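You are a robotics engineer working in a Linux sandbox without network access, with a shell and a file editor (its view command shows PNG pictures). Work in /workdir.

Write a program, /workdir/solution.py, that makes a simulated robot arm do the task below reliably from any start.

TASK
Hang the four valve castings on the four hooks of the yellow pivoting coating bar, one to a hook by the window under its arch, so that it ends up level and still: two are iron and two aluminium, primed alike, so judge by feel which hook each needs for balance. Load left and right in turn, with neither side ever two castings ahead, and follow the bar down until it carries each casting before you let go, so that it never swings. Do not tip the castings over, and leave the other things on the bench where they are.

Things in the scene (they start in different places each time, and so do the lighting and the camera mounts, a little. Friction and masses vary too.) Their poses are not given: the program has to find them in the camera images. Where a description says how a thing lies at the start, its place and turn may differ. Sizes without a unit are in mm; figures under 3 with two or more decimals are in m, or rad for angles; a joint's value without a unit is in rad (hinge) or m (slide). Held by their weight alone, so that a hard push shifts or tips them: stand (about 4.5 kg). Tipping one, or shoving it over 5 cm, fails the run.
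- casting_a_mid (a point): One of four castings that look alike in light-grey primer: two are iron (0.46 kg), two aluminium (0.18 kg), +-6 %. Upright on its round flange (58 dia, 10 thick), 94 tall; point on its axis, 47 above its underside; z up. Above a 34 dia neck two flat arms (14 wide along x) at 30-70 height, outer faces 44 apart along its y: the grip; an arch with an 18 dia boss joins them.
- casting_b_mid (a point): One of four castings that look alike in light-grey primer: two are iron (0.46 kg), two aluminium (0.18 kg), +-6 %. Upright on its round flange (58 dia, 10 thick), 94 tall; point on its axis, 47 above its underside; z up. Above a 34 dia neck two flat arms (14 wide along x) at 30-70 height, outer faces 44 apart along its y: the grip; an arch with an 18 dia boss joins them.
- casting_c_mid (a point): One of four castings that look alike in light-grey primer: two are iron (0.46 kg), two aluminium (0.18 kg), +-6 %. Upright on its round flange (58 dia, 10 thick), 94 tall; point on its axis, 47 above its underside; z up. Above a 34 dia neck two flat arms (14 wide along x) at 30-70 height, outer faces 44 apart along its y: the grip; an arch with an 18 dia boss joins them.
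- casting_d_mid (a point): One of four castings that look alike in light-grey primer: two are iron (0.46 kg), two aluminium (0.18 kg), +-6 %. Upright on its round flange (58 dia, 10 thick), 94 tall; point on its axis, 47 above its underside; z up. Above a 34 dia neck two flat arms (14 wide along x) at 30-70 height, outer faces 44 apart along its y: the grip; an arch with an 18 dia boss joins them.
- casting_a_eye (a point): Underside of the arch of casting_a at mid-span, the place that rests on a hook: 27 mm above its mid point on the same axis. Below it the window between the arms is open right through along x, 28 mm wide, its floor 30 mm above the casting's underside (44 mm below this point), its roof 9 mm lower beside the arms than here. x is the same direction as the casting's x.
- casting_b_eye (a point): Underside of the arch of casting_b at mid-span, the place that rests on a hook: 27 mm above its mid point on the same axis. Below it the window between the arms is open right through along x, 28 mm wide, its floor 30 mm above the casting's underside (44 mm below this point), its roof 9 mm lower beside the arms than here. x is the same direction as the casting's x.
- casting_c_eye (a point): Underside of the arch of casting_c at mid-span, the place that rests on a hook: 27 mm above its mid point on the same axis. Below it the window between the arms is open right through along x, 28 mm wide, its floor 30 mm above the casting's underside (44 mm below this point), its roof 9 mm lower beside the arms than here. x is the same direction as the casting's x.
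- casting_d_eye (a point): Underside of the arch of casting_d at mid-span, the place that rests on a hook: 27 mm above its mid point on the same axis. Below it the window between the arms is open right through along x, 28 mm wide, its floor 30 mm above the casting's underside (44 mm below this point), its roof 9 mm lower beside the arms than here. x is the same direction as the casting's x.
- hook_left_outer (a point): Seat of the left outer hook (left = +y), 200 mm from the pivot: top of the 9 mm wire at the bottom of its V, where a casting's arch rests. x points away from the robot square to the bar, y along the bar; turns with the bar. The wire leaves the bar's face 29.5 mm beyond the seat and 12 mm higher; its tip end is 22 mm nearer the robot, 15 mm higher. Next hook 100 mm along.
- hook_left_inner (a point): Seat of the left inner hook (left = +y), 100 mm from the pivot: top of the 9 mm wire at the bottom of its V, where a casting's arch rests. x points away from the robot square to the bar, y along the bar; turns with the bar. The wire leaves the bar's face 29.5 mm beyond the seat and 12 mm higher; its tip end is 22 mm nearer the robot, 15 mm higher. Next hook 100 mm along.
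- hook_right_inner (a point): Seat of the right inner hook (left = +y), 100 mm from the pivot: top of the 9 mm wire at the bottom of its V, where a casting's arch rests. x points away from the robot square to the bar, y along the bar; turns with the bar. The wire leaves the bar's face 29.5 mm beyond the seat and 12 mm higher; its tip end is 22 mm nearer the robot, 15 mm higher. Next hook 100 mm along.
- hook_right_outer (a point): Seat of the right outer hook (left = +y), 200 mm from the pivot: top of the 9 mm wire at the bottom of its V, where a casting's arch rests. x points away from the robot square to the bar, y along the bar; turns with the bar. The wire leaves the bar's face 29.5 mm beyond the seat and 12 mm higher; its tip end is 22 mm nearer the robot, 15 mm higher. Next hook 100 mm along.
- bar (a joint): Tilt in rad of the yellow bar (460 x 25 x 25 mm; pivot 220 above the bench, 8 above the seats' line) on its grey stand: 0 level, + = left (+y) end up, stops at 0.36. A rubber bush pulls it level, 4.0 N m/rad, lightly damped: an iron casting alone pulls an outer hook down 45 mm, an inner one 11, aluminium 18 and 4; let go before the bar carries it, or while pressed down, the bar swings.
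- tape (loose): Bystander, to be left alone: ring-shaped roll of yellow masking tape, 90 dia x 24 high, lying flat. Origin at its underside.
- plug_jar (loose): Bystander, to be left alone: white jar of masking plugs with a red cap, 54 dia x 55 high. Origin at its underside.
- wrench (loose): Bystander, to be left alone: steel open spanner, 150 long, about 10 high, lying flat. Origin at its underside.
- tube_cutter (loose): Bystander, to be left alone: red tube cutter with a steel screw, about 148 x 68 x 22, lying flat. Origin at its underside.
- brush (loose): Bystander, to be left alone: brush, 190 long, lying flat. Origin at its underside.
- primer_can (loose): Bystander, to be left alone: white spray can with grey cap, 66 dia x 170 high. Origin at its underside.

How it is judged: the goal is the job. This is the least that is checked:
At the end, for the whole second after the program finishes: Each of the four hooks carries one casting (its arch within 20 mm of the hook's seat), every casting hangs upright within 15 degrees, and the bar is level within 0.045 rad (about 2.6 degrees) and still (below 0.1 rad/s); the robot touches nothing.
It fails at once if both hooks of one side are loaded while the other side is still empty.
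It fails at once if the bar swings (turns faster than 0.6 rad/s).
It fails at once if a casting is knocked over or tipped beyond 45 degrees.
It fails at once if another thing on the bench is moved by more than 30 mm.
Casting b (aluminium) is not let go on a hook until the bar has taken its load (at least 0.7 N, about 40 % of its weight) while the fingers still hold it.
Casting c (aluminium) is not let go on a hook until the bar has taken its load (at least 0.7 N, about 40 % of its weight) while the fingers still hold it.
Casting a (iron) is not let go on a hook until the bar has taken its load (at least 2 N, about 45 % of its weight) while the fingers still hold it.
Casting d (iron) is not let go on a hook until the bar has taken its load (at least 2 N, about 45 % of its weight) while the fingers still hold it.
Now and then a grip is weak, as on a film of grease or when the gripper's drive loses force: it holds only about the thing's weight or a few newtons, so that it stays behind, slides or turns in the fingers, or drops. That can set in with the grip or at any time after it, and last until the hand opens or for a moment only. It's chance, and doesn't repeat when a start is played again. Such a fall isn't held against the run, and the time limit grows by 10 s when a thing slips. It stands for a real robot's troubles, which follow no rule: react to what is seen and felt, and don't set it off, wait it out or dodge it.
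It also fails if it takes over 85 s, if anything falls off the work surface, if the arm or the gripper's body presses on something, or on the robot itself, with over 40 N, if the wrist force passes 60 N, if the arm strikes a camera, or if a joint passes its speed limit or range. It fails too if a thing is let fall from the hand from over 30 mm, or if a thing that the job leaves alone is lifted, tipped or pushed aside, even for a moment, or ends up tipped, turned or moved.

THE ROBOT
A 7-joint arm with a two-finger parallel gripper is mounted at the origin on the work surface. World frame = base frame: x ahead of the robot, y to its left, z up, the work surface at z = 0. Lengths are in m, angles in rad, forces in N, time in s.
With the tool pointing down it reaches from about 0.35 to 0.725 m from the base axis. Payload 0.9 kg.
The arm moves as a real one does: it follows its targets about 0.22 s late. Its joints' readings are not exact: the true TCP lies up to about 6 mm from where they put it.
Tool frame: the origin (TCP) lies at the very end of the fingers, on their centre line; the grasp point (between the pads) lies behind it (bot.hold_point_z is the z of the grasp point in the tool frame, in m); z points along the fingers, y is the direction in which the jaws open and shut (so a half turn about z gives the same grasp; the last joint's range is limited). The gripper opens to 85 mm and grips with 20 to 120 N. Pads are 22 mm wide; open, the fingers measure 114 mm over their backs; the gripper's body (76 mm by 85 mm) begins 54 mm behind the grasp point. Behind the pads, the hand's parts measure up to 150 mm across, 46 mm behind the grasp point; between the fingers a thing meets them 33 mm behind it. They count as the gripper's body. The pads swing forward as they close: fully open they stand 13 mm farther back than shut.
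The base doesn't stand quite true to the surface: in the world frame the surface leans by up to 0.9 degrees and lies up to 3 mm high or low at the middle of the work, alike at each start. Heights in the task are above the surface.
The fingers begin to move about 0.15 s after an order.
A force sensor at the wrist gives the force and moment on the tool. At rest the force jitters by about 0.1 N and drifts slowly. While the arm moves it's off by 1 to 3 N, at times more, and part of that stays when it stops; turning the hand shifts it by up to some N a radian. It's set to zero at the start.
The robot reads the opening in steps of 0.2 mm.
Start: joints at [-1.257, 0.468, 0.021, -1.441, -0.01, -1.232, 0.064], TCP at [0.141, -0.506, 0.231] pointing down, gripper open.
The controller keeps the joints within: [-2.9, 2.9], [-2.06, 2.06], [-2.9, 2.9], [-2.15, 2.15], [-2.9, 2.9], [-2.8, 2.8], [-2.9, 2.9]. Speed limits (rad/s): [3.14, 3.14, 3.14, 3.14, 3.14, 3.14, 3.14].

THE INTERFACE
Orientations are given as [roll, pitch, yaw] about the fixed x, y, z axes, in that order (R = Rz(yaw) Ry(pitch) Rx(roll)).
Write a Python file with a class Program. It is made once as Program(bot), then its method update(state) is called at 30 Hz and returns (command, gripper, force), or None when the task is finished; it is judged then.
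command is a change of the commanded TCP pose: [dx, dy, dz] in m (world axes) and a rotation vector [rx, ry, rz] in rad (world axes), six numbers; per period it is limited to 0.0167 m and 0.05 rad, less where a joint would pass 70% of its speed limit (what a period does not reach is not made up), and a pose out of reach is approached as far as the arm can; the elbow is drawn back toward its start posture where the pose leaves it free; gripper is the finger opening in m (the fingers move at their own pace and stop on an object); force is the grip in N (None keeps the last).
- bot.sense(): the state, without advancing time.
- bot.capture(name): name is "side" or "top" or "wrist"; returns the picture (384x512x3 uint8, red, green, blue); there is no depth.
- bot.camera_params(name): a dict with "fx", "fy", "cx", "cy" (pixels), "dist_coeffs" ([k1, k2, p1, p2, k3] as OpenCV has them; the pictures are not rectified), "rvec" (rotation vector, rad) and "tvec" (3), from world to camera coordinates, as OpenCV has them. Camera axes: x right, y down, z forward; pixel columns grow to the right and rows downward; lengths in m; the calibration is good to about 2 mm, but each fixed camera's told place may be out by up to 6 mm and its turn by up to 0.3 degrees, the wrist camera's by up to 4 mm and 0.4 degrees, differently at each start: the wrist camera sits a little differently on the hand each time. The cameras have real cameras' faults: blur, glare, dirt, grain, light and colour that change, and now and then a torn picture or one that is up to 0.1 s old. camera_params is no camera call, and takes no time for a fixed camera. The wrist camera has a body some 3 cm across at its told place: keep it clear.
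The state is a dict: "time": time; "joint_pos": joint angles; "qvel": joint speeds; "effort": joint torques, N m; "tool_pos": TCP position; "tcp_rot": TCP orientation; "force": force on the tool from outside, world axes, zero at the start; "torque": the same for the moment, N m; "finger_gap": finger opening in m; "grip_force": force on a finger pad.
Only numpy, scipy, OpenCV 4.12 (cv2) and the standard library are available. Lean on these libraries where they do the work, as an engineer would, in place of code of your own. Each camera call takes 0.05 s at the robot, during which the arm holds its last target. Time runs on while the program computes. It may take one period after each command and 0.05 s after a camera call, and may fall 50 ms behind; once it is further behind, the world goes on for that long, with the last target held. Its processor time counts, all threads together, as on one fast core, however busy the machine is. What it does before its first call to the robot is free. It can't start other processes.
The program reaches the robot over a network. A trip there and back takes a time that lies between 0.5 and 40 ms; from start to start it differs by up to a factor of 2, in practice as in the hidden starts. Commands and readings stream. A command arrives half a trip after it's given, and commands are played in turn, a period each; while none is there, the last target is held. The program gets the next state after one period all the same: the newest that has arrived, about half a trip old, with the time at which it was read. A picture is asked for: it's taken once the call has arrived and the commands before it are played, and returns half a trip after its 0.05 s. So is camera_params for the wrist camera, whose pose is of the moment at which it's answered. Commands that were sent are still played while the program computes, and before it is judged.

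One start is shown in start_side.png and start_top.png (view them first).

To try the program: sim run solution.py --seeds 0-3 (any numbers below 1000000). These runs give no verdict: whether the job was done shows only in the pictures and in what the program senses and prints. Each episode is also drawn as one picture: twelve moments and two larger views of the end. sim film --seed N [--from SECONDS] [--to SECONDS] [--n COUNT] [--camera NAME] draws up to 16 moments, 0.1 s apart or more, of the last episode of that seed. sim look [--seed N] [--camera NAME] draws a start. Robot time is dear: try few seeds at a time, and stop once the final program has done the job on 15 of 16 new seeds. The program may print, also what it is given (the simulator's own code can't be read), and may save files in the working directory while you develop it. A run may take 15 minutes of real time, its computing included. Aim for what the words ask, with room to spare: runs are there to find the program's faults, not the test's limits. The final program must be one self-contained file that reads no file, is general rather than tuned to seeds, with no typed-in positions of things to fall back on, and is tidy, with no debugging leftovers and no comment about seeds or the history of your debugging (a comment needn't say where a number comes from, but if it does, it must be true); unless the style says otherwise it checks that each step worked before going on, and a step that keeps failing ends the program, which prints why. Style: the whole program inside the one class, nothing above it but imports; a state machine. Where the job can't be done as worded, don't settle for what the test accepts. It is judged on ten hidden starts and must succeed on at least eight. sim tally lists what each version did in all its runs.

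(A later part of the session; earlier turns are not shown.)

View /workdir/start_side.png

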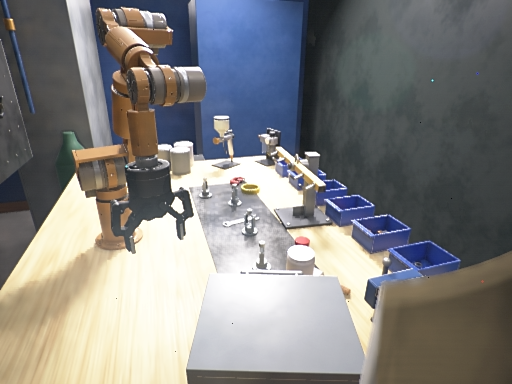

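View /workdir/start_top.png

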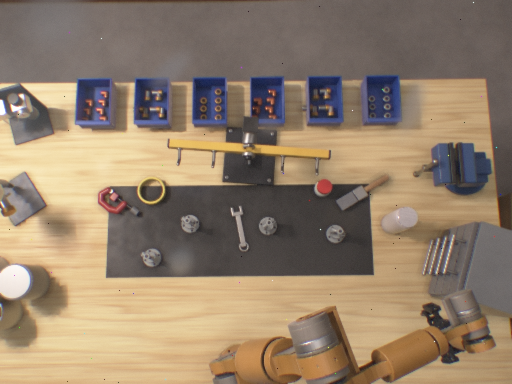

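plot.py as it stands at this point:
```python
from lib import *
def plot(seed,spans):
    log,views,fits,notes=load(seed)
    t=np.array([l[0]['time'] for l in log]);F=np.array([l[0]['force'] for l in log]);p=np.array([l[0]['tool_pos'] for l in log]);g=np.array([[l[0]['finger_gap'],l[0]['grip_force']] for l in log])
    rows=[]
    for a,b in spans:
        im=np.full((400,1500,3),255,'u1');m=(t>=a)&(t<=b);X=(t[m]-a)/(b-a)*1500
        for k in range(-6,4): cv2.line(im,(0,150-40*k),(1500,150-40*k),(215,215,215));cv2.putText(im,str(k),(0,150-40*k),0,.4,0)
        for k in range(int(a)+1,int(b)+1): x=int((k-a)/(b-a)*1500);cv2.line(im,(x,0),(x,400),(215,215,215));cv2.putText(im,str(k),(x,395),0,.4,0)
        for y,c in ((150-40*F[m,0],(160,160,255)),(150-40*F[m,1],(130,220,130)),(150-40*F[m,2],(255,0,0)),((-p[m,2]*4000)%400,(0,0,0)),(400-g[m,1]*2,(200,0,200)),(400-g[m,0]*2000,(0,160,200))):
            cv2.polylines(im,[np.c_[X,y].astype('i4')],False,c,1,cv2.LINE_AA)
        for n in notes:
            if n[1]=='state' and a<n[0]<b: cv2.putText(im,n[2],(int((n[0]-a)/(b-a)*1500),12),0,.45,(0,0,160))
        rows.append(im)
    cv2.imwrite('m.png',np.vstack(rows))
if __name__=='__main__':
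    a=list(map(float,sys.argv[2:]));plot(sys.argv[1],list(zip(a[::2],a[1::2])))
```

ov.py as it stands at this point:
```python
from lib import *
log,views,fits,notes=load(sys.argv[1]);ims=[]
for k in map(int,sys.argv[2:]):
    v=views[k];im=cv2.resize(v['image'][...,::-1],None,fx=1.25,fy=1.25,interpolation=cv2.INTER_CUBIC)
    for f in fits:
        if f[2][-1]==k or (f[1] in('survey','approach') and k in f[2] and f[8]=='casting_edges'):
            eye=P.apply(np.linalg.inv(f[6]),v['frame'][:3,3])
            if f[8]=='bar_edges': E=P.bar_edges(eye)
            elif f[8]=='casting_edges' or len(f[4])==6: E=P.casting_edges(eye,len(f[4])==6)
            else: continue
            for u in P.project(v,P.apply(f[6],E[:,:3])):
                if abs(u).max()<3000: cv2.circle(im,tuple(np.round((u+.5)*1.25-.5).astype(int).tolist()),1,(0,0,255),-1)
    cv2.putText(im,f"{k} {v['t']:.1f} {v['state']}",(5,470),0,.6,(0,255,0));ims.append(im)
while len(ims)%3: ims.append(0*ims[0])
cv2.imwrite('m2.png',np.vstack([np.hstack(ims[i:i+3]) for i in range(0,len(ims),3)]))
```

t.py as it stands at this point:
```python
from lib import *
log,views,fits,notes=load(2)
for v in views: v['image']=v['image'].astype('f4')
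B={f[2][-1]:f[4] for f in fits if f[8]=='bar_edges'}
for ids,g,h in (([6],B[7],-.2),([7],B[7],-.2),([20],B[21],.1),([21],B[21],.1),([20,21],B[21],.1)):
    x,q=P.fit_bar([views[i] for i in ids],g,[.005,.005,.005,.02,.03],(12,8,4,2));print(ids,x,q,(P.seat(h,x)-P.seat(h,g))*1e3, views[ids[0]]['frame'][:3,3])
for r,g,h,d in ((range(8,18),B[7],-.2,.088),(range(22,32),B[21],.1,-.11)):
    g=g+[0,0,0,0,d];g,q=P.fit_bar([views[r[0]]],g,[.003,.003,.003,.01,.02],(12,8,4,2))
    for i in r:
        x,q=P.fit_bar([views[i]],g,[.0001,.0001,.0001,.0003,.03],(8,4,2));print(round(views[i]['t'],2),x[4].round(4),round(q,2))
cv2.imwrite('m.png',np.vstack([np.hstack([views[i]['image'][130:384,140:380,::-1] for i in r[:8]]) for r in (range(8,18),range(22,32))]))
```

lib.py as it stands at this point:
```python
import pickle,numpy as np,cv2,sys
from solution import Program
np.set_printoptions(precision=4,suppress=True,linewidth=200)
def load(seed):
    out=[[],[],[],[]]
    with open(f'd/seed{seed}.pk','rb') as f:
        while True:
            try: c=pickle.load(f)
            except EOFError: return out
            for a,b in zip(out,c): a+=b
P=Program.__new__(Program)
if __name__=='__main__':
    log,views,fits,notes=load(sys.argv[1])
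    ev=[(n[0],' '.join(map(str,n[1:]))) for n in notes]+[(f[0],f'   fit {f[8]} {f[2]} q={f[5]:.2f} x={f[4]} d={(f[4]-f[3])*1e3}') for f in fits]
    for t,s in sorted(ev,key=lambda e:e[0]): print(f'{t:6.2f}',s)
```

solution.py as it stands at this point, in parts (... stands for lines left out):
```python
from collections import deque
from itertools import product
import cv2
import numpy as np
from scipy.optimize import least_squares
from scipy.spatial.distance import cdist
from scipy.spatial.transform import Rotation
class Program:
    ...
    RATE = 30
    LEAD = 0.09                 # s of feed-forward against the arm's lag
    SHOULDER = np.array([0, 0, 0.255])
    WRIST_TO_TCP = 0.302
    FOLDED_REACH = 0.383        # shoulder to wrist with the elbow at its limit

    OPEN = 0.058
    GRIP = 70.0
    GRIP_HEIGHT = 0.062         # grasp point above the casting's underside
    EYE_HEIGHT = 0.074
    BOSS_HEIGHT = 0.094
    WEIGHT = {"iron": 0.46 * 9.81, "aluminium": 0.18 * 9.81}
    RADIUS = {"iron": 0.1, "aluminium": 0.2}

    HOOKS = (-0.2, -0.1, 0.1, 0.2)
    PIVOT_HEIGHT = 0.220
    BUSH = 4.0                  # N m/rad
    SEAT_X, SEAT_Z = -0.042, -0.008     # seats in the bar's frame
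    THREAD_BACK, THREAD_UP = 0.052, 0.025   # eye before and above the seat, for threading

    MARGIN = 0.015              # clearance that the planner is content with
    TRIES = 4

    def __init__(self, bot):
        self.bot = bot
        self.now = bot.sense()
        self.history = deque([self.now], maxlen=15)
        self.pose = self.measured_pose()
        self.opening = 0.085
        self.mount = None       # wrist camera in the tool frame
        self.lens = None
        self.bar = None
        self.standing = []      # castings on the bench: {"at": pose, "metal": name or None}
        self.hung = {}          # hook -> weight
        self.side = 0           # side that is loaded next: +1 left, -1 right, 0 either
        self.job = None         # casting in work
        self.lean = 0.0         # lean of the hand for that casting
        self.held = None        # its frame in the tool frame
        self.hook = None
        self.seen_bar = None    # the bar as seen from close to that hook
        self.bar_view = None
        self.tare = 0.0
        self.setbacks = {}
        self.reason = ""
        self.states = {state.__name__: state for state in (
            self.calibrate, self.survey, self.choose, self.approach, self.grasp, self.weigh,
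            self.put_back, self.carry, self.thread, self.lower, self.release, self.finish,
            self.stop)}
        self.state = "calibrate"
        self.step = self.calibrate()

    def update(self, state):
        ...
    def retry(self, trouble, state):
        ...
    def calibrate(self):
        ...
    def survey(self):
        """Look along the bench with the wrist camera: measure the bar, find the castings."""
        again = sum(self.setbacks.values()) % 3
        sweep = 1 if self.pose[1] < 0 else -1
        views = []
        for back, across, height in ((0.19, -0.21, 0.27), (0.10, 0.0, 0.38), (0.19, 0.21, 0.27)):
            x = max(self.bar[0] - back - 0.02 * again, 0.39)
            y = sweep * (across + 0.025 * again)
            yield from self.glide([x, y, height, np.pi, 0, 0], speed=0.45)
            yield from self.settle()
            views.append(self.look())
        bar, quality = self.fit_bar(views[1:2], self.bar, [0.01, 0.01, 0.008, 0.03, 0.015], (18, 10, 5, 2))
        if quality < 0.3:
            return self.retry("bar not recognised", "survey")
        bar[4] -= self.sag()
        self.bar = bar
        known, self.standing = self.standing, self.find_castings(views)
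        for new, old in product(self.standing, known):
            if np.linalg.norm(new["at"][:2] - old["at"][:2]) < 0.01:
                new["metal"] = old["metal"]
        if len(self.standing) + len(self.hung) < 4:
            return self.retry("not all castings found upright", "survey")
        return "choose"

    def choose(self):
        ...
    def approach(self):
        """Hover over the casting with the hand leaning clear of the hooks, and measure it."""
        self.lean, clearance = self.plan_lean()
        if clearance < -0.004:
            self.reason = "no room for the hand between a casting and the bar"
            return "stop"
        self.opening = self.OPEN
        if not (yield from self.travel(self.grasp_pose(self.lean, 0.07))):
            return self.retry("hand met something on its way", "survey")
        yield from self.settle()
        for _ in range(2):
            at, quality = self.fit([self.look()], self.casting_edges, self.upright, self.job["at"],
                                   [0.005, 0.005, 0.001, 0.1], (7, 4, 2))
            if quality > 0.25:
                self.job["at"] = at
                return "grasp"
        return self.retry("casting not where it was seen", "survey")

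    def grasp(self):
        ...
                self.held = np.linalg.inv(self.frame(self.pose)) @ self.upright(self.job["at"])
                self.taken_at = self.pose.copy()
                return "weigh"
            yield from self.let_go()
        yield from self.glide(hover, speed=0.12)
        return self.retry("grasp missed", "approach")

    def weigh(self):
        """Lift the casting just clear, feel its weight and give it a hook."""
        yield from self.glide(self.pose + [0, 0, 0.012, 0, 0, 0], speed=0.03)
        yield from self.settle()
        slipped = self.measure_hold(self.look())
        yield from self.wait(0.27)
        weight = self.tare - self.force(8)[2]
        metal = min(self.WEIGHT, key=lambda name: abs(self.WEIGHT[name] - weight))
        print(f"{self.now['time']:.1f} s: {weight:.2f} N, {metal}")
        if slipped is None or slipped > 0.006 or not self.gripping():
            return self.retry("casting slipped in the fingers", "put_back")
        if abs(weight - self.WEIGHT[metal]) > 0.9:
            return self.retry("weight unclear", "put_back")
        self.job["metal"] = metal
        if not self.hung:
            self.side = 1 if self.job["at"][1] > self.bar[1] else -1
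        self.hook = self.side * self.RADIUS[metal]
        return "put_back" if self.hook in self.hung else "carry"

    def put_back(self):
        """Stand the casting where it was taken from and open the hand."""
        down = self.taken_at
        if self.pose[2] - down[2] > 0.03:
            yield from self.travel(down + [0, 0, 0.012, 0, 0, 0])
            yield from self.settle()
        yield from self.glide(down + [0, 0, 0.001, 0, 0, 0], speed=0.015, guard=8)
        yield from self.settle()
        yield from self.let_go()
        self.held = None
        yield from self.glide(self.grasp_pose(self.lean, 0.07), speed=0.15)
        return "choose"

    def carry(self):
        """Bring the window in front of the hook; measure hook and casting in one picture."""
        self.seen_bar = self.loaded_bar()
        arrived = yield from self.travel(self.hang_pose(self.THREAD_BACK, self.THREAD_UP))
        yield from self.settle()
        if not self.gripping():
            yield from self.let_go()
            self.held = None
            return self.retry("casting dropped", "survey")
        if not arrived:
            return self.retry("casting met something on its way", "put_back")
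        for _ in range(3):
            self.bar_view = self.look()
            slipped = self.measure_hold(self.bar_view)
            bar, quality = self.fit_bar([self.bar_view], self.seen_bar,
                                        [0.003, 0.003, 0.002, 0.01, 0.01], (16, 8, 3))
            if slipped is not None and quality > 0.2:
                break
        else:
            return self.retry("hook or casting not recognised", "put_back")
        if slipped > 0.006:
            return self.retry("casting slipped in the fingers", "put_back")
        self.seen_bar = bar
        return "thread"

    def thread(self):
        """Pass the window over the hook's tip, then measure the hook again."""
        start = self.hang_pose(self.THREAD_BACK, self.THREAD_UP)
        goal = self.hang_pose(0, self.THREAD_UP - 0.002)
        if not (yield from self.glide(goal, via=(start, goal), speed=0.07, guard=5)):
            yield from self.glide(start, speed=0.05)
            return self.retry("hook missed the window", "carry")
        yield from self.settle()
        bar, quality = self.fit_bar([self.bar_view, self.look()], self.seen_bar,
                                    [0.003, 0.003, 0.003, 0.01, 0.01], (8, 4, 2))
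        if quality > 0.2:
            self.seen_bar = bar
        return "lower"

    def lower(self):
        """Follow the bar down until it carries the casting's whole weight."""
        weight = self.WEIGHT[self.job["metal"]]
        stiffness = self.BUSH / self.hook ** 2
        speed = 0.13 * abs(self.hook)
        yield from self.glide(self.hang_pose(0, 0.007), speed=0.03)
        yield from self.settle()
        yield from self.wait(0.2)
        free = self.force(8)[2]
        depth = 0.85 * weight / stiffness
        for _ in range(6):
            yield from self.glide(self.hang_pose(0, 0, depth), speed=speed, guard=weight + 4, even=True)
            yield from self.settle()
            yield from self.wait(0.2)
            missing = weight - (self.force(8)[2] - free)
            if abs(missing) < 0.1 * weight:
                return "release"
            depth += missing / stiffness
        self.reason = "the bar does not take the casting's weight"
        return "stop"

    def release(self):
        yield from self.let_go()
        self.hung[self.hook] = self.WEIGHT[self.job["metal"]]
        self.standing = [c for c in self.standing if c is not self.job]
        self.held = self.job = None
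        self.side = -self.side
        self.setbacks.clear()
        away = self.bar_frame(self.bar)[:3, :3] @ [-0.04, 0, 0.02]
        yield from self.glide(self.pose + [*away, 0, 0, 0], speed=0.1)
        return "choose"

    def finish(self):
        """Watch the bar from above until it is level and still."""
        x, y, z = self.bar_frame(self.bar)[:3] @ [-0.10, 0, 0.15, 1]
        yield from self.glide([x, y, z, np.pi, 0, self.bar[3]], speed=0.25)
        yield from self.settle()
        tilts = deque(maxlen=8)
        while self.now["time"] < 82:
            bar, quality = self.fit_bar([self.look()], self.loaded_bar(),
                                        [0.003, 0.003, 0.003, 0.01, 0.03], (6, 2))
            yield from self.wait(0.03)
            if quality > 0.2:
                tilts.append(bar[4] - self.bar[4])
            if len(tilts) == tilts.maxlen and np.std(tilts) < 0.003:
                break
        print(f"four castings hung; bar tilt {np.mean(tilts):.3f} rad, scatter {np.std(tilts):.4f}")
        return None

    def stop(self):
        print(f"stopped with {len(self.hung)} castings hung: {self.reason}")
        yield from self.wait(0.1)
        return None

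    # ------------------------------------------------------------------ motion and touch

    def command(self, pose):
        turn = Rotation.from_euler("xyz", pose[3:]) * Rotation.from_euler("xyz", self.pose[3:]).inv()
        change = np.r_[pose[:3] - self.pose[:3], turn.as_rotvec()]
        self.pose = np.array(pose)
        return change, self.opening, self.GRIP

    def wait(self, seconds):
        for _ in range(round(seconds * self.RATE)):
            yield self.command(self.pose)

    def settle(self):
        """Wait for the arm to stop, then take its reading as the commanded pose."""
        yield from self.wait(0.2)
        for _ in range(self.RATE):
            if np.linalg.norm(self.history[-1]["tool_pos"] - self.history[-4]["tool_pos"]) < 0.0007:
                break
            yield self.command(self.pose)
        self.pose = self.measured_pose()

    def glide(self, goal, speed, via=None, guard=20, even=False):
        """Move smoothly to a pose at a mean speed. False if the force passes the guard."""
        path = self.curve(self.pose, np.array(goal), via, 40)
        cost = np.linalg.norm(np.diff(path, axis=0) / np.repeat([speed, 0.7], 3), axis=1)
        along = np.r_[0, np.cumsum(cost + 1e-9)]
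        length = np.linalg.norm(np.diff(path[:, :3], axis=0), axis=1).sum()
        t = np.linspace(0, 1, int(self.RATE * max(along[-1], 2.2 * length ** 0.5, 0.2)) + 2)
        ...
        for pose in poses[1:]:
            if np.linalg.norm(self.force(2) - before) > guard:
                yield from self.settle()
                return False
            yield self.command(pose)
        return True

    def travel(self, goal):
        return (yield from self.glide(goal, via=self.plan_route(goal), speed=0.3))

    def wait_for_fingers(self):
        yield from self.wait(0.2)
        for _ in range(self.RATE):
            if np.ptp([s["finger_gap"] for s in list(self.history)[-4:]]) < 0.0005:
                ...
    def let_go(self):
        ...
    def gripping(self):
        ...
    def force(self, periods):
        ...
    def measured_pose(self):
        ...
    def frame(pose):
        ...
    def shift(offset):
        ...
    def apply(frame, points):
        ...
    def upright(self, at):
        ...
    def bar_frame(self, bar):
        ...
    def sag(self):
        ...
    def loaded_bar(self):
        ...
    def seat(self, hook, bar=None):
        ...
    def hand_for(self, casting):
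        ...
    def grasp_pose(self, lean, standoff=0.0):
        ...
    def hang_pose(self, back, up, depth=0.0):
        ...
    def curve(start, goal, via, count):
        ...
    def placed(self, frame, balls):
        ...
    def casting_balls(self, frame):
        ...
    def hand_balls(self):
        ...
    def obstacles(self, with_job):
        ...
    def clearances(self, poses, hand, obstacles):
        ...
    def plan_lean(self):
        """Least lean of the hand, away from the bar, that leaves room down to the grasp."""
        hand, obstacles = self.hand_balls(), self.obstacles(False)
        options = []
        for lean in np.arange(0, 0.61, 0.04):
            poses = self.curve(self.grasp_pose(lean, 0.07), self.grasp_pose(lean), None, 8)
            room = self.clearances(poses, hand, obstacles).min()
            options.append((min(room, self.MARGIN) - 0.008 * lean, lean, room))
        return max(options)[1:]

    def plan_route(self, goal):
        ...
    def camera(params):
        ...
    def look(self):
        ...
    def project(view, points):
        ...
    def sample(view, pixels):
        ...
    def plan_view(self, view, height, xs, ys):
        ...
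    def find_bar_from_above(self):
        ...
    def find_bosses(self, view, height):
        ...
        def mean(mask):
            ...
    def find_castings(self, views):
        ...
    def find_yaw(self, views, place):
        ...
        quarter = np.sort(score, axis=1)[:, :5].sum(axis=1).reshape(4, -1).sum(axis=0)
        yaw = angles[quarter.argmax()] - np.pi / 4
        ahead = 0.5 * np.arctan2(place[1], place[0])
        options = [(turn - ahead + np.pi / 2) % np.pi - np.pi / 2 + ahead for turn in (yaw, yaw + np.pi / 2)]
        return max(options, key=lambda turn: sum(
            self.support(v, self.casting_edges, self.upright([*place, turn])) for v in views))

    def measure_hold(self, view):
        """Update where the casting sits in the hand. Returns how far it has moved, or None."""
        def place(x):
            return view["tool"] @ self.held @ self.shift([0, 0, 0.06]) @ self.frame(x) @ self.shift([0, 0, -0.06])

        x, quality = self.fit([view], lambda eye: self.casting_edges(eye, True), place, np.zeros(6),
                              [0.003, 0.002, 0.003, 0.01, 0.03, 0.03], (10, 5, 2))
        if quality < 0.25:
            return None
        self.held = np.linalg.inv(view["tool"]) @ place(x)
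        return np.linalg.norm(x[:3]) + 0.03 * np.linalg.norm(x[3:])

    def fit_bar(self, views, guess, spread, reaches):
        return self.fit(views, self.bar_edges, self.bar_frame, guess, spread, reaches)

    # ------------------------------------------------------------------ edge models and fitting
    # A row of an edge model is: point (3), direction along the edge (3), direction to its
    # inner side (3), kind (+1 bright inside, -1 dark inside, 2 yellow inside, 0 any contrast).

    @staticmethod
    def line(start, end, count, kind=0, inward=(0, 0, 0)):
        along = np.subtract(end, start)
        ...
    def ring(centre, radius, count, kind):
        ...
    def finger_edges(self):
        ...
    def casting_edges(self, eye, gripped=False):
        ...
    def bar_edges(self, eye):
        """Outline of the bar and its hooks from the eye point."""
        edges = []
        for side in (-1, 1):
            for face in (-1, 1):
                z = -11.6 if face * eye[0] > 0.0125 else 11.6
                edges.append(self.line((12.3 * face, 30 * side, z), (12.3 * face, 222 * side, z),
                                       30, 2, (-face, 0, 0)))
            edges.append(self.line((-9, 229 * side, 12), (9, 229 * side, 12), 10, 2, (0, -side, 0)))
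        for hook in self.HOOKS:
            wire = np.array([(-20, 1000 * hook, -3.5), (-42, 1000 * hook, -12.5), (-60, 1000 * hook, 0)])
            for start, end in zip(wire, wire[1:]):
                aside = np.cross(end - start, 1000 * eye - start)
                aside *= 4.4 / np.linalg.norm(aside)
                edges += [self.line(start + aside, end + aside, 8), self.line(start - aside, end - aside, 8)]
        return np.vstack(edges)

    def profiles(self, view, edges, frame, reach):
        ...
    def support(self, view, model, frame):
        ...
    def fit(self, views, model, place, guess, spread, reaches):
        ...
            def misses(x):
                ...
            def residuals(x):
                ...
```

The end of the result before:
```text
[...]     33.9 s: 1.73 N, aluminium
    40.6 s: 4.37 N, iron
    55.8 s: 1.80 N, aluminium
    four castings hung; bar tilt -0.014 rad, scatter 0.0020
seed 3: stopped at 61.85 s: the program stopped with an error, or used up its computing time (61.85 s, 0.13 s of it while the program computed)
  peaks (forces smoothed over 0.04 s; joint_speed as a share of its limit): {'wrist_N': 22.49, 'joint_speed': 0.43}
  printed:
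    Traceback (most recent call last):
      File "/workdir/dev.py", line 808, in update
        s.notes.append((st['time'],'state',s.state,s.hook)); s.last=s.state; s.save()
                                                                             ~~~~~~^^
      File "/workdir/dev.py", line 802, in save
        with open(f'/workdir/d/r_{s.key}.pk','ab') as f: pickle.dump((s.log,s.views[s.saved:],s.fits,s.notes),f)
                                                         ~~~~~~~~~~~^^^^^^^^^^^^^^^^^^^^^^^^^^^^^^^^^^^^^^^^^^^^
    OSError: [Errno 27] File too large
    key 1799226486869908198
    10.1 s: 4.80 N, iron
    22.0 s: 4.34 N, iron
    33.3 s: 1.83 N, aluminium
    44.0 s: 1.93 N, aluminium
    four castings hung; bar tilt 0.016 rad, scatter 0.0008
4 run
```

```bash
cd /workdir; ls -la d/seed*; sed -i 's/except EOFError/except (EOFError,pickle.UnpicklingError)/' lib.py; python3 lib.py 0 | sed -n '/thread/,$p' | tail -32; python3 plot.py 0 12 20 25 33 38 48; python3 ov.py 0 6 7 8 18 19 20 28 30 31
```

View /workdir/m.png

View /workdir/m2.png

```text
-rw-r--r-- 1 agent agent 19729014 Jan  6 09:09 d/seed0.pk
-rw-r--r-- 1 agent agent 36386533 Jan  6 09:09 d/seed1.pk
-rw-r--r-- 1 agent agent 50774024 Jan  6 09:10 d/seed2.pk
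-rw-r--r-- 1 agent agent 67108864 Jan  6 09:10 d/seed3.pk
 17.91 state release -0.2
 19.16 lean [0.     0.0163] [ 0.4453  0.0916 -0.0052  0.3333]
 19.16 route 0.019 21
 19.16 state approach -0.2
 21.16 state grasp -0.2
 21.23    fit casting_edges [16] q=0.44 x=[ 0.4453  0.0922 -0.0053  0.32  ] d=[ -0.0213   0.6067  -0.0744 -13.3001]
 22.56 state weigh -0.2
 23.26    fit <lambda> [17] q=0.47 x=[ 0.0019  0.0004  0.0014  0.0064  0.0181 -0.0073] d=[ 1.8645  0.3963  1.3858  6.4088 18.0581 -7.2913]
 23.52 route 0.0214 21
 23.52 state carry 0.2
 24.93 state thread 0.2
 24.99    fit <lambda> [18] q=0.37 x=[-0.      0.0001 -0.0002  0.0013  0.0033  0.001 ] d=[-0.0464  0.0752 -0.1543  1.2871  3.2654  1.0376]
 24.99    fit bar_edges [18] q=0.33 x=[ 0.6125 -0.084   0.2138 -0.0404  0.0798] d=[ 1.5327  0.5086 -1.3122  6.537  -0.8276]
 25.96 state lower 0.2
 26.02    fit bar_edges [18, 19] q=0.36 x=[ 0.6135 -0.0841  0.2135 -0.037   0.077 ] d=[ 1.0465 -0.1168 -0.3009  3.4316 -2.768 ]
 30.62 state release 0.2
 31.88 lean [0.     0.0954] [ 0.3975 -0.132  -0.0016  0.5115]
 31.88 route 0.0218 0
 31.88 state approach 0.2
 33.81 state grasp 0.2
 33.88    fit casting_edges [28] q=0.37 x=[ 0.3972 -0.1312 -0.0019  0.5295] d=[-0.3427  0.7718 -0.2888 17.9506]
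 35.24 state weigh 0.2
 36.17    fit <lambda> [29] q=0.47 x=[-0.0013 -0.     -0.0035  0.0056  0.0149 -0.0084] d=[-1.3353 -0.0134 -3.5281  5.6263 14.9306 -8.4084]
 36.44 route 0.0217 21
 36.44 state carry -0.1
 37.94 state thread -0.1
 38.01    fit <lambda> [30] q=0.46 x=[-0.0006 -0.0001 -0.0004 -0.0007 -0.0046  0.0023] d=[-0.5857 -0.1476 -0.4145 -0.7488 -4.5843  2.2961]
 38.01    fit bar_edges [30] q=0.51 x=[ 0.6109 -0.0834  0.2153 -0.0418 -0.0081] d=[-0.0665  1.0456  0.2365  5.2115 -0.437 ]
 38.98 state lower -0.1
 39.04    fit bar_edges [30, 31] q=0.37 x=[ 0.6107 -0.0832  0.2111 -0.0344 -0.0114] d=[-0.155   0.2807 -4.1991  7.3482 -3.2306]
 46.51 state stop -0.1
 46.61 state None -0.1
```

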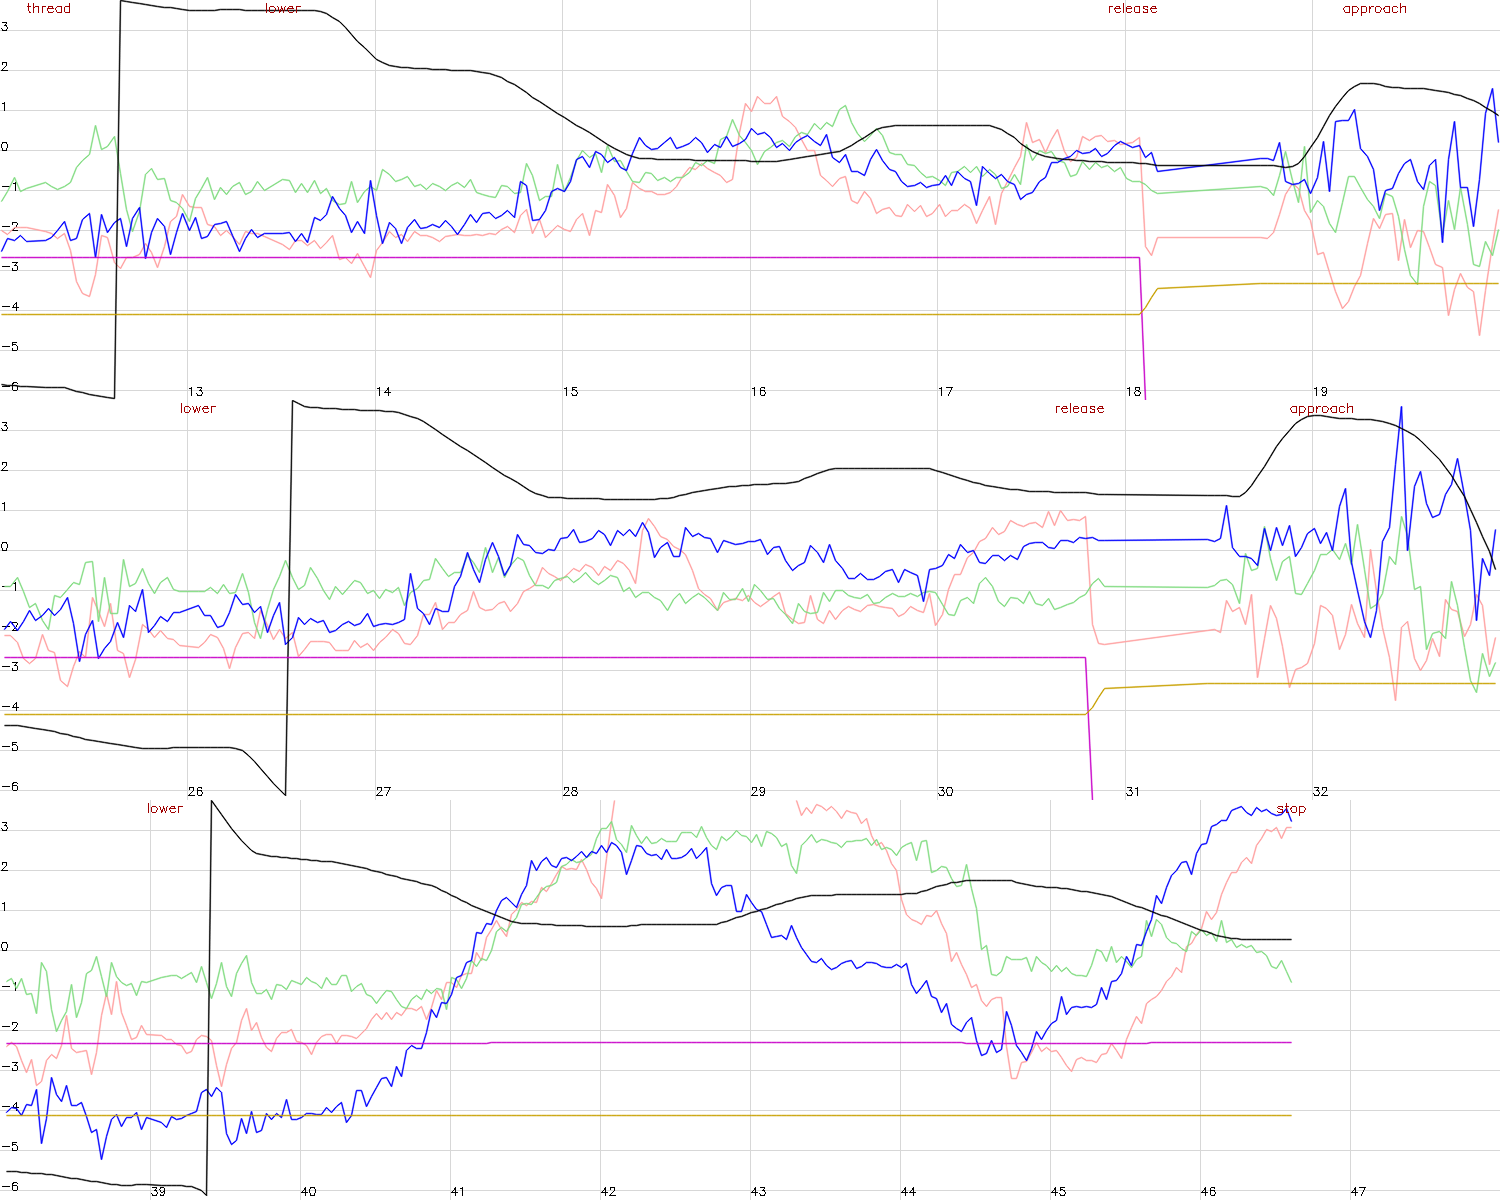

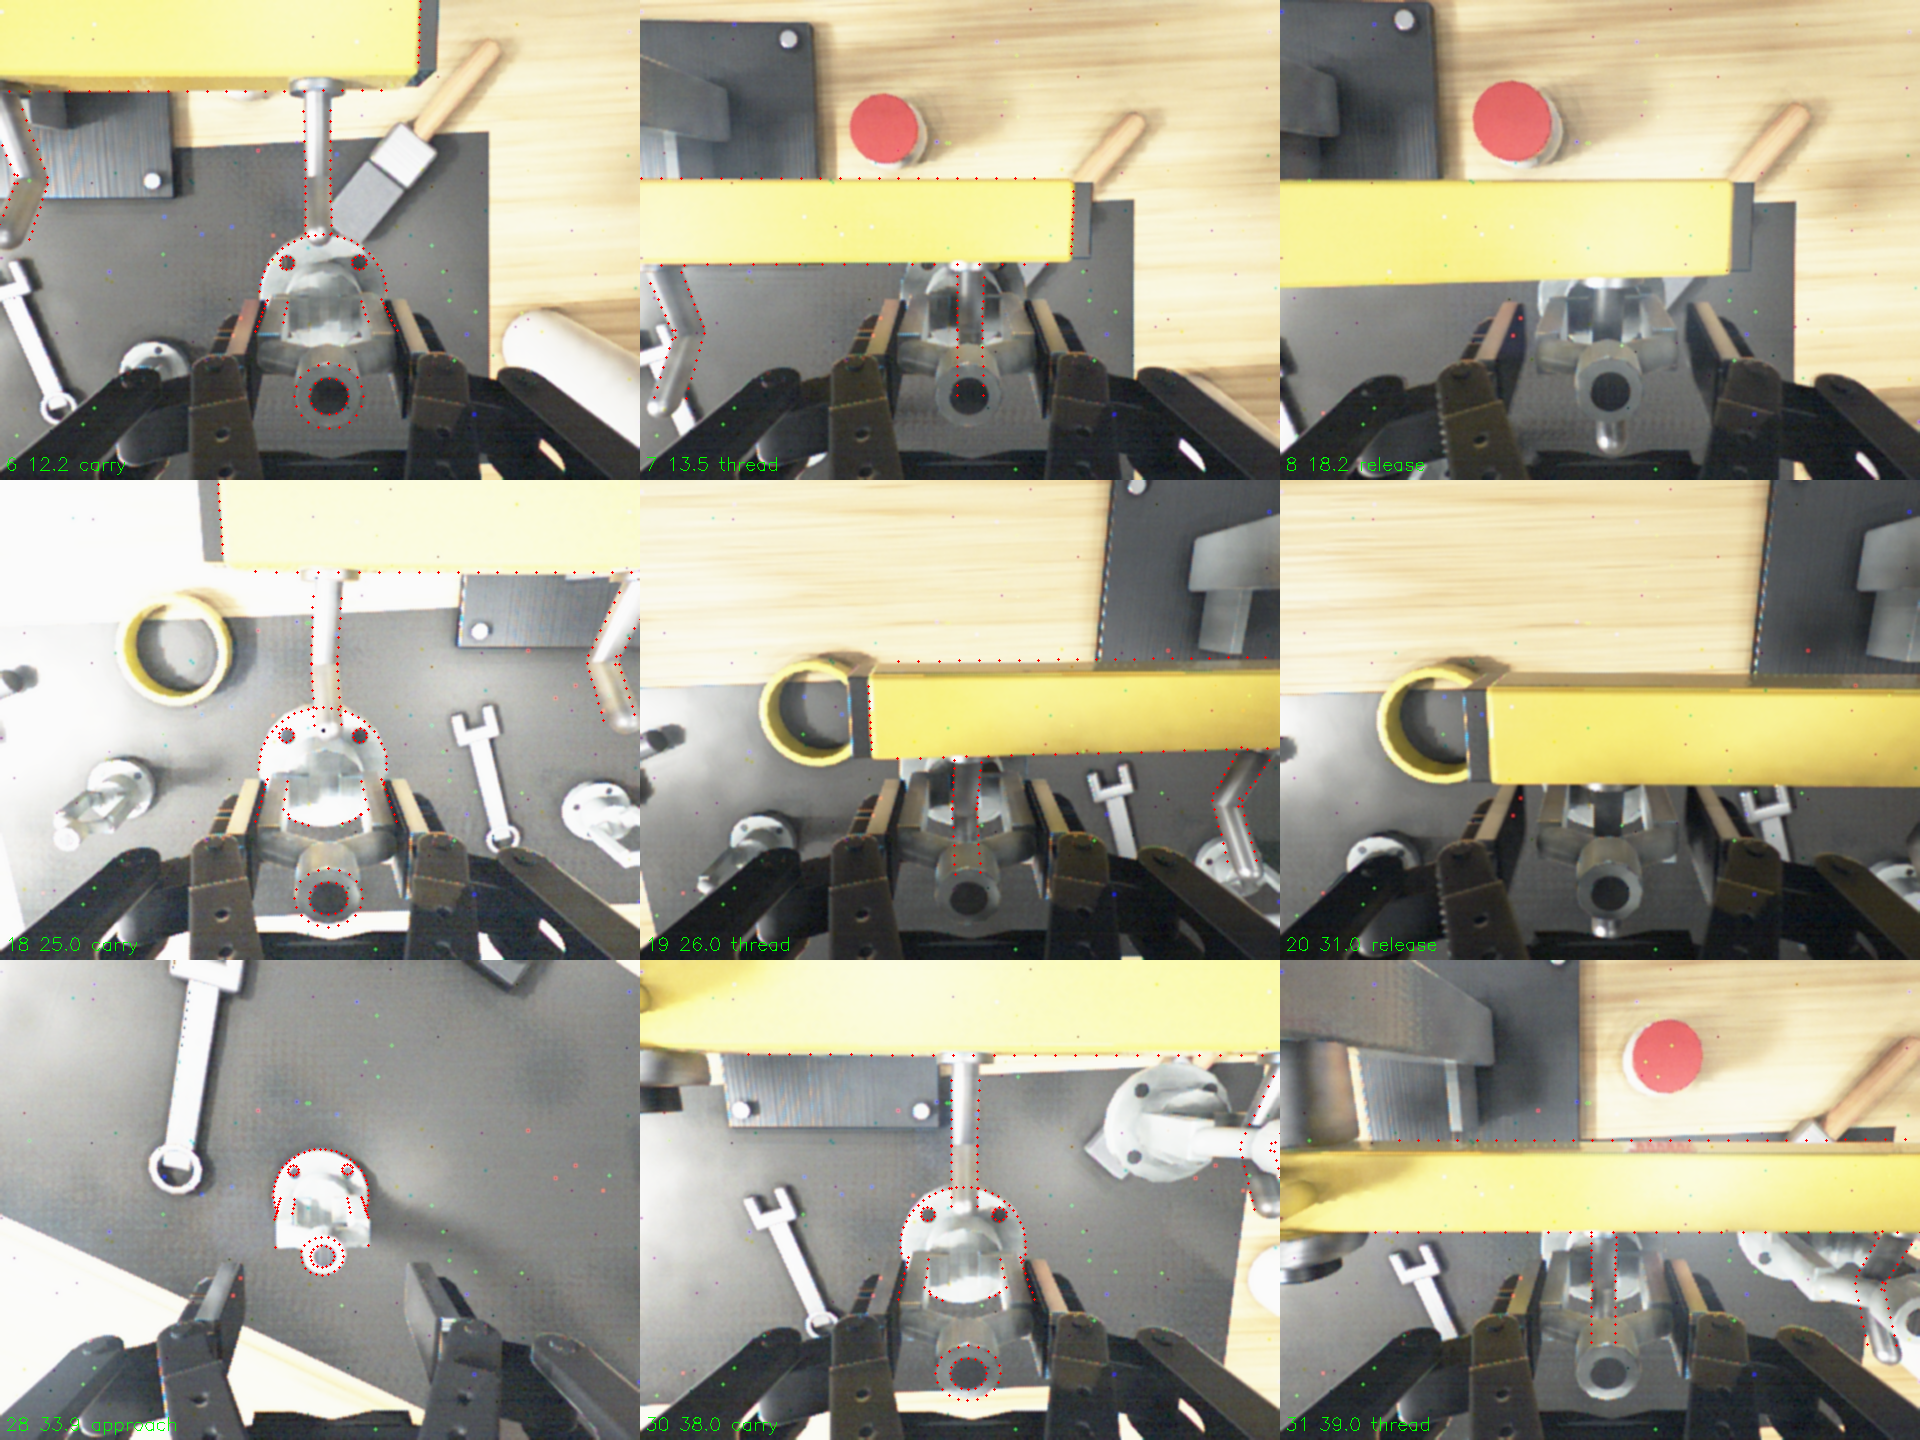

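```bash
cd /workdir; python3 - <<'E'
s=open('solution.py').read()
a=s.index("    def weigh(self):"); b=s.index("    def stop(self):")
s=s[:a]+'''    def weigh(self):
        """Lift the casting just clear, feel its weight and give it a hook."""
        yield from self.glide(self.pose + [0, 0, self.LIFT, 0, 0, 0], speed=0.03)
        yield from self.settle()
        yield from self.wait(0.3)
        weight = self.tare - self.force(9)[2]
        self.slip = yield from self.measure_hold()
        if self.slip > self.FIRM or not self.gripping():
            return self.retry("casting slipped in the fingers", "put_back")
        metal = min(self.WEIGHT, key=lambda name: abs(self.WEIGHT[name] - weight))
        if abs(weight - self.WEIGHT[metal]) > 0.9:
            return self.retry("weight unclear", "put_back")
        print(f"{self.now['time']:.1f} s: {weight:.2f} N, {metal}")
        self.job["metal"] = metal
        self.weight = (weight + self.WEIGHT[metal]) / 2
        if not self.hung:
            self.side = 1 if self.job["at"][1] > self.bar[1] else -1
        self.hook = self.side * self.RADIUS[metal]
        return "put_back" if self.hook in self.hung else "carry"

    def put_back(self):
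        """Stand the casting where it was taken from, feeling for the bench, and let go."""
        if self.pose[2] - self.taken_at[2] > 3 * self.LIFT:
            yield from self.travel(self.taken_at + [0, 0, 0.028, 0, 0, 0])
            yield from self.settle()
        elif self.slip <= self.FIRM:
            yield from self.glide(self.taken_at + [0, 0, 0.004, 0, 0, 0], speed=0.03)
            yield from self.wait(0.2)
        before = self.force(5)[2]
        while self.pose[2] > self.taken_at[2] - 0.001 and self.force(2)[2] - before < 2.5:
            yield self.command(self.pose - [0, 0, 0.008 / self.RATE, 0, 0, 0])
        yield from self.let_go()
        self.held = None
        yield from self.glide(self.grasp_pose(self.lean, self.HOVER), speed=0.15)
        return "choose"

    def carry(self):
        """Bring the window in front of the hook; measure hook and casting in one picture."""
        self.seen_bar = self.loaded_bar()
        arrived = yield from self.travel(self.hang_pose(self.THREAD_BACK, self.THREAD_UP))
        yield from self.settle()
        yield from self.wait(0.2)
        self.free = self.force(6)
        if not self.gripping():
            return "dropped"
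        if not arrived:
            return self.retry("casting met something on its way", "put_back")
        self.slip = yield from self.measure_hold()
        if self.slip > 0.025:
            return self.retry("casting slipped in the fingers", "put_back")
        if self.slip > self.FIRM:
            print(f"{self.now['time']:.1f} s: casting moved {1000 * self.slip:.0f} mm in the fingers")
        bar, quality = self.fit_hook(self.view, self.seen_bar)
        if quality < 0.2:
            return self.retry("hook not recognised", "carry")
        self.seen_bar = bar
        return "thread"

    def thread(self):
        """Pass the window over the hook's tip."""
        start = self.hang_pose(self.THREAD_BACK, self.THREAD_UP)
        goal = self.hang_pose(0, self.THREAD_UP - 0.002)
        if np.linalg.norm(start[:3] - self.pose[:3]) > 0.005:
            yield from self.glide(start, speed=0.05)
        if not (yield from self.glide(goal, via=(start, goal), speed=0.06, guard=5)):
            yield from self.glide(start, speed=0.05)
            return self.retry("hook missed the window", "carry")
        yield from self.glide(self.hang_pose(0, 0.012), speed=0.03)
        yield from self.wait(0.55)
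        if abs(self.force(8)[2] - self.free[2]) < 0.7:
            self.free = self.force(8)
        return "lower"

    def lower(self):
        """Follow the bar down, yielding sideways into the seat, until it carries the casting."""
        stiffness = self.BUSH / self.hook ** 2
        sink = self.weight / stiffness
        fastest = 0.13 * abs(self.hook)
        depth, aside, steady = -0.012, np.zeros(6), 0
        deadline = self.now["time"] + 7
        while self.now["time"] < deadline and depth < sink + 0.015:
            load = self.force(4) - self.free
            missing = self.weight - load[2]
            depth += np.clip(2.0 * missing / stiffness, -fastest, fastest) / self.RATE
            if load[2] > 0.3 * self.weight:
                aside[:2] += 0.0025 * np.clip(load[:2] / self.weight, -1, 1) / self.RATE
            yield self.command(self.hang_pose(0, max(-depth, 0), max(depth, 0)) + aside)
            steady = steady + 1 if abs(missing) < 0.15 + 0.04 * self.weight else 0
            if steady >= 9:
                return "release"
        if abs(missing) < 0.2 * self.weight:
            return "release"
        yield from self.glide(self.hang_pose(0, self.THREAD_UP), speed=fastest, even=True)
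        yield from self.glide(self.hang_pose(self.THREAD_BACK, self.THREAD_UP), speed=0.05, guard=5)
        return self.retry("the bar does not take the weight", "carry")

    def release(self):
        """Open, back away, and see from the bar's tilt that the casting hangs on it."""
        yield from self.let_go()
        yield from self.wait(0.15)
        unloaded = self.loaded_bar()
        self.hung[self.hook] = self.weight
        self.standing = [c for c in self.standing if c is not self.job]
        self.held = None
        away = self.bar_frame(self.bar)[:3, :3] @ [-0.045, 0, 0.025]
        yield from self.glide(self.pose + [*away, 0, 0, 0], speed=0.1)
        yield from self.settle()
        view = self.look()
        loaded, empty = (self.fit_bar([view], bar, [0.002, 0.002, 0.002, 0.01, 0.01], (12, 6, 2))
                         for bar in (self.loaded_bar(), unloaded))
        tilt = max(loaded, empty, key=lambda fit: fit[1])[0][4]
        if abs(tilt - unloaded[4]) < 0.3 * abs(self.loaded_bar()[4] - unloaded[4]):
            del self.hung[self.hook]
            return self.retry("casting did not stay on the hook", "survey")
        self.side = -self.side
        self.setbacks.clear()
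        return "choose"

    def dropped(self):
        yield from self.let_go()
        self.held = None
        return self.retry("casting dropped", "survey")

    def finish(self):
        """Watch the bar from above until it is level and still."""
        x, y, z = self.bar_frame(self.bar)[:3] @ [-0.10, 0, 0.15, 1]
        yield from self.glide([x, y, z, np.pi, 0, self.bar[3]], speed=0.25)
        yield from self.settle()
        tilts = deque(maxlen=8)
        bar = self.loaded_bar()
        for _ in range(40):
            seen, quality = self.fit_bar([self.look()], bar, [0.003, 0.003, 0.003, 0.01, 0.03], (8, 4, 2))
            yield from self.wait(0.03)
            if quality > 0.2:
                bar = seen
                tilts.append(bar[4] - self.bar[4])
            if len(tilts) == tilts.maxlen and np.std(tilts) < 0.003:
                break
        else:
            self.reason = "the bar was not seen to come to rest"
            return "stop"
        if abs(np.mean(tilts)) > 0.045:
            self.reason = f"the bar is {np.mean(tilts):.3f} rad off level"
            return "stop"
        print(f"{self.now['time']:.1f} s: four castings hung, bar still at {np.mean(tilts):.3f} rad")
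        return None

'''+s[b:]
a=s.index("    def measure_hold("); b=s.index("    # ------------------------------------------------------------------ edge models")
s=s[:a]+'''    def measure_hold(self):
        """Update where the casting sits in the hand. Returns how far it has moved (inf: lost)."""
        def place(x):
            return (self.view["tool"] @ self.held @ self.shift([0, 0, self.GRIP_HEIGHT])
                    @ self.frame(x) @ self.shift([0, 0, -self.GRIP_HEIGHT]))

        def model(eye):
            return self.casting_edges(eye, gripped=True)

        def refine(start, reaches):
            return self.fit([self.view], model, place, start, [0.003, 0.002, 0.003, 0.01, 0.03, 0.03], reaches)

        for _ in range(2):
            self.view = self.look()
            x, quality = refine(np.zeros(6), (10, 5, 2))
            if quality < 0.36:
                slides = [np.array([0, 0, -drop, 0, turn, 0])
                          for drop, turn in product(np.arange(0.004, 0.025, 0.004), (-0.2, -0.1, 0, 0.1, 0.2))]
                slid, better = max((refine(start, (5,)) for start in slides), key=lambda fit: fit[1])
                slid, better = refine(slid, (3, 2))
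                if better > 1.2 * quality:
                    x, quality = slid, better
            if quality > 0.22:
                self.held = np.linalg.inv(self.view["tool"]) @ place(x)
                return np.linalg.norm(x[:3]) + 0.03 * np.linalg.norm(x[3:])
            yield from self.wait(0.1)
        return np.inf

    def fit_bar(self, views, guess, spread, reaches):
        return self.fit(views, self.bar_edges, self.bar_frame, guess, spread, reaches)

    def fit_hook(self, view, guess):
        """Fit the bar from close by. The wire's highlights can pass for its edges, so the
        fit is started from several places along the bar."""
        spread = [0.003, 0.003, 0.002, 0.01, 0.01]
        rough, _ = self.fit_bar([view], guess, [0.003, 0.0002, 0.0005, 0.01, 0.003], (16, 6))
        along = np.r_[self.bar_frame(guess)[:3, 1], 0, 0]
        return max((self.fit_bar([view], rough + step * along, spread, (4, 2))
                    for step in np.arange(-0.0045, 0.005, 0.0015)), key=lambda fit: fit[1])

'''+s[b:]
s=s.replace("self.grasp_pose(self.lean, 0.07)","self.grasp_pose(self.lean, self.HOVER)").replace("self.grasp_pose(lean, 0.07)","self.grasp_pose(lean, self.HOVER)")
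s=s.replace("    GRIP = 70.0\n","    GRIP = 60.0\n    HOVER = 0.07                # distance from which the hand comes in to a grasp\n    LIFT = 0.012                # lift for weighing\n    FIRM = 0.007                # a casting that moves less than this in the fingers is held\n")
s=s.replace('''        self.bar_view = None
        self.tare = 0.0
''','''        self.view = None        # last picture of the held casting
        self.slip = 0.0         # how far that picture showed it to have moved
        self.taken_at = None    # hand pose at the grasp
        self.tare = 0.0         # upward force with the hand empty
        self.free = None        # force with the casting hanging free in the hand
        self.weight = 0.0
''').replace("self.release, self.finish,\n            self.stop","self.release, self.dropped,\n            self.finish, self.stop")
s=s.replace("        for hook in self.HOOKS:\n            wire","        for hook in set(self.HOOKS) - set(self.hung):\n            wire")
s=s.replace('''            yield from self.glide([x, y, height, np.pi, 0, 0], speed=0.45)
''','''            yield from self.travel(np.array([x, y, height, np.pi, 0, 0]), speed=0.4)
''').replace('''    def travel(self, goal):
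        return (yield from self.glide(goal, via=self.plan_route(goal), speed=0.3))''','''    def travel(self, goal, speed=0.25):
        return (yield from self.glide(goal, speed, self.plan_route(goal)))''')
s=s.replace("        views = []\n        for back","        self.opening = 0.085\n        views = []\n        for back")
s=s.replace("SEAT_X, SEAT_Z = -0.042, -0.008 ","SEAT_X, SEAT_Z = -0.041, -0.008 ")
open('solution.py','w').write(s)
E
sed -i 's/^P=Program.__new__(Program)/P=Program.__new__(Program);P.hung={}/' lib.py
cat > t.py <<'E'
from lib import *
import time
for seed in range(4):
    log,views,fits,notes=load(seed)
    for v in views: v['image']=v['image'].astype('f4')
    t=np.array([l[0]['time'] for l in log]);F=np.array([l[0]['force'] for l in log]);S=np.array([l[2] or '' for l in log])
    P.hung={}
    for f in fits:
        if f[8]=='bar_edges' and f[1]=='carry':
            h=[n[3] for n in notes if n[1]=='state' and n[2]=='thread' and abs(n[0]-f[0])<.3][0]
            f2=[g for g in fits if g[1]=='thread' and g[2][0]==f[2][0]][0]
            t0=time.time();x,q=P.fit_hook(views[f[2][0]],f[3]);t0=time.time()-t0
            v=views[f[2][0]];fh=[g for g in fits if g[2]==f[2] and len(g[4])==6][0];held=np.linalg.inv(v['tool'])@fh[6]
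            m=np.where((S=='lower')&(t>f[0])&(t<f[0]+9))[0];f0=F[m[22:30],2].mean();k=4/h**2
            eye=np.array([(P.frame(np.r_[log[i][0]['tool_pos'],log[i][0]['tcp_rot']])@held)[:3]@[0,0,.074,1] for i in m])
            d=F[m,2]-f0;ok=d>.6*np.sort(d)[-10];z0=np.median((eye[:,2]+d/k)[ok])
            s0=P.seat(h,f[3]);print(seed,h,'old',(P.seat(h,f[4])-s0)*1e3,'two',(P.seat(h,f2[4])-s0)*1e3,'new',(P.seat(h,x)-s0)*1e3,round(q,2),'touch z',round((z0-s0[2])*1e3,1),'Fxy',((F[m][ok]-F[m[22:30]].mean(0)).mean(0)/d[ok].mean())[:2].round(1),round(t0,2))
            P.hung[h]=1
E
python3 t.py
```

```text
0 -0.2 old [ 0.8027  1.3187 -2.0686] two [ 1.4407  1.1593 -2.3959] new [ 0.5552  1.4168 -2.4181] 0.46 touch z 2.9 Fxy [0.9 0.4] 0.13
0 0.2 old [ 0.2151  0.3047 -1.4777] two [ 0.5712  0.0951 -2.3322] new [-0.2489  0.2314  0.7521] 0.31 touch z 4.8 Fxy [ 0.9 -0. ] 0.11
0 -0.1 old [0.4449 0.8058 0.2803] two [ 1.0123  0.7348 -3.5955] new [0.5435 0.8158 0.1631] 0.53 touch z 2.8 Fxy [0.8 0.4] 0.08
1 0.2 old [  3.5699  -1.3695 -10.3569] two [  3.6776  -1.3849 -11.139 ] new [ 0.7463 -4.818  -0.5007] 0.27 touch z -8.3 Fxy [-0.3 -1. ] 0.09
1 -0.2 old [ 0.7511 -0.8143 -4.8747] two [ 0.1497 -0.8741 -3.2018] new [ 1.0185 -0.7462 -3.8075] 0.51 touch z -2.4 Fxy [-0.2  0. ] 0.08
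1 0.1 old [ 0.3308 -2.0752  2.7663] two [ 0.3472 -2.1329  3.1244] new [ 0.4947 -2.4573 -0.2781] 0.4 touch z -6.7 Fxy [-0.6  0.7] 0.06
1 -0.1 old [ 0.3528 -1.5023 -3.8767] two [ 0.185  -1.4106 -4.1526] new [ 0.2789 -1.4581 -0.1979] 0.53 touch z -3.6 Fxy [-0.2 -0.3] 0.07
2 -0.2 old [ 2.3446  2.4903 -0.2788] two [ 2.3378  2.5538 -0.0457] new [ 0.0661  3.3874 -1.4117] 0.38 touch z 5.9 Fxy [-0.3  0.8] 0.13
2 0.1 old [-0.9522  1.9058 -0.8092] two [-0.6188  2.0301 -1.3119] new [-0.7597  1.9671 -0.6686] 0.47 touch z 2.7 Fxy [ 1.1 -0.3] 0.1
2 -0.1 old [1.2186 2.06   0.6936] two [ 1.2861  2.1705 -0.1106] new [1.26   2.107  0.0581] 0.51 touch z 5.3 Fxy [-0.1  0.6] 0.08
2 0.2 old [ 0.4444 -0.3912  7.879 ] two [ 0.6222 -0.3167  7.4574] new [ 2.0626  1.0507 -0.3069] 0.54 touch z 2.9 Fxy [-0.5  0.7] 0.08
3 -0.1 old [-0.2061  1.6742  1.1116] two [ 0.7076  1.4383 -1.0478] new [-0.1939  1.6619  1.0577] 0.45 touch z 2.7 Fxy [1.  0.5] 0.14
3 0.1 old [ 3.4856 -0.5703  1.1047] two [ 1.805  -0.6449  2.0476] new [3.5483 1.0254 0.4266] 0.54 touch z 1.9 Fxy [-0.2  0.3] 0.08
3 -0.2 old [ 3.0044  1.712  -3.3157] two [ 2.9185  1.6856 -2.5942] new [ 3.0009  1.7474 -2.9625] 0.74 touch z 2.2 Fxy [-0.1  0.4] 0.08
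3 0.2 old [1.6072 0.5877 2.6549] two [1.6322 0.5585 2.1297] new [1.7172 0.7928 1.0663] 0.65 touch z 5.1 Fxy [-0.3  0.4] 0.06
```

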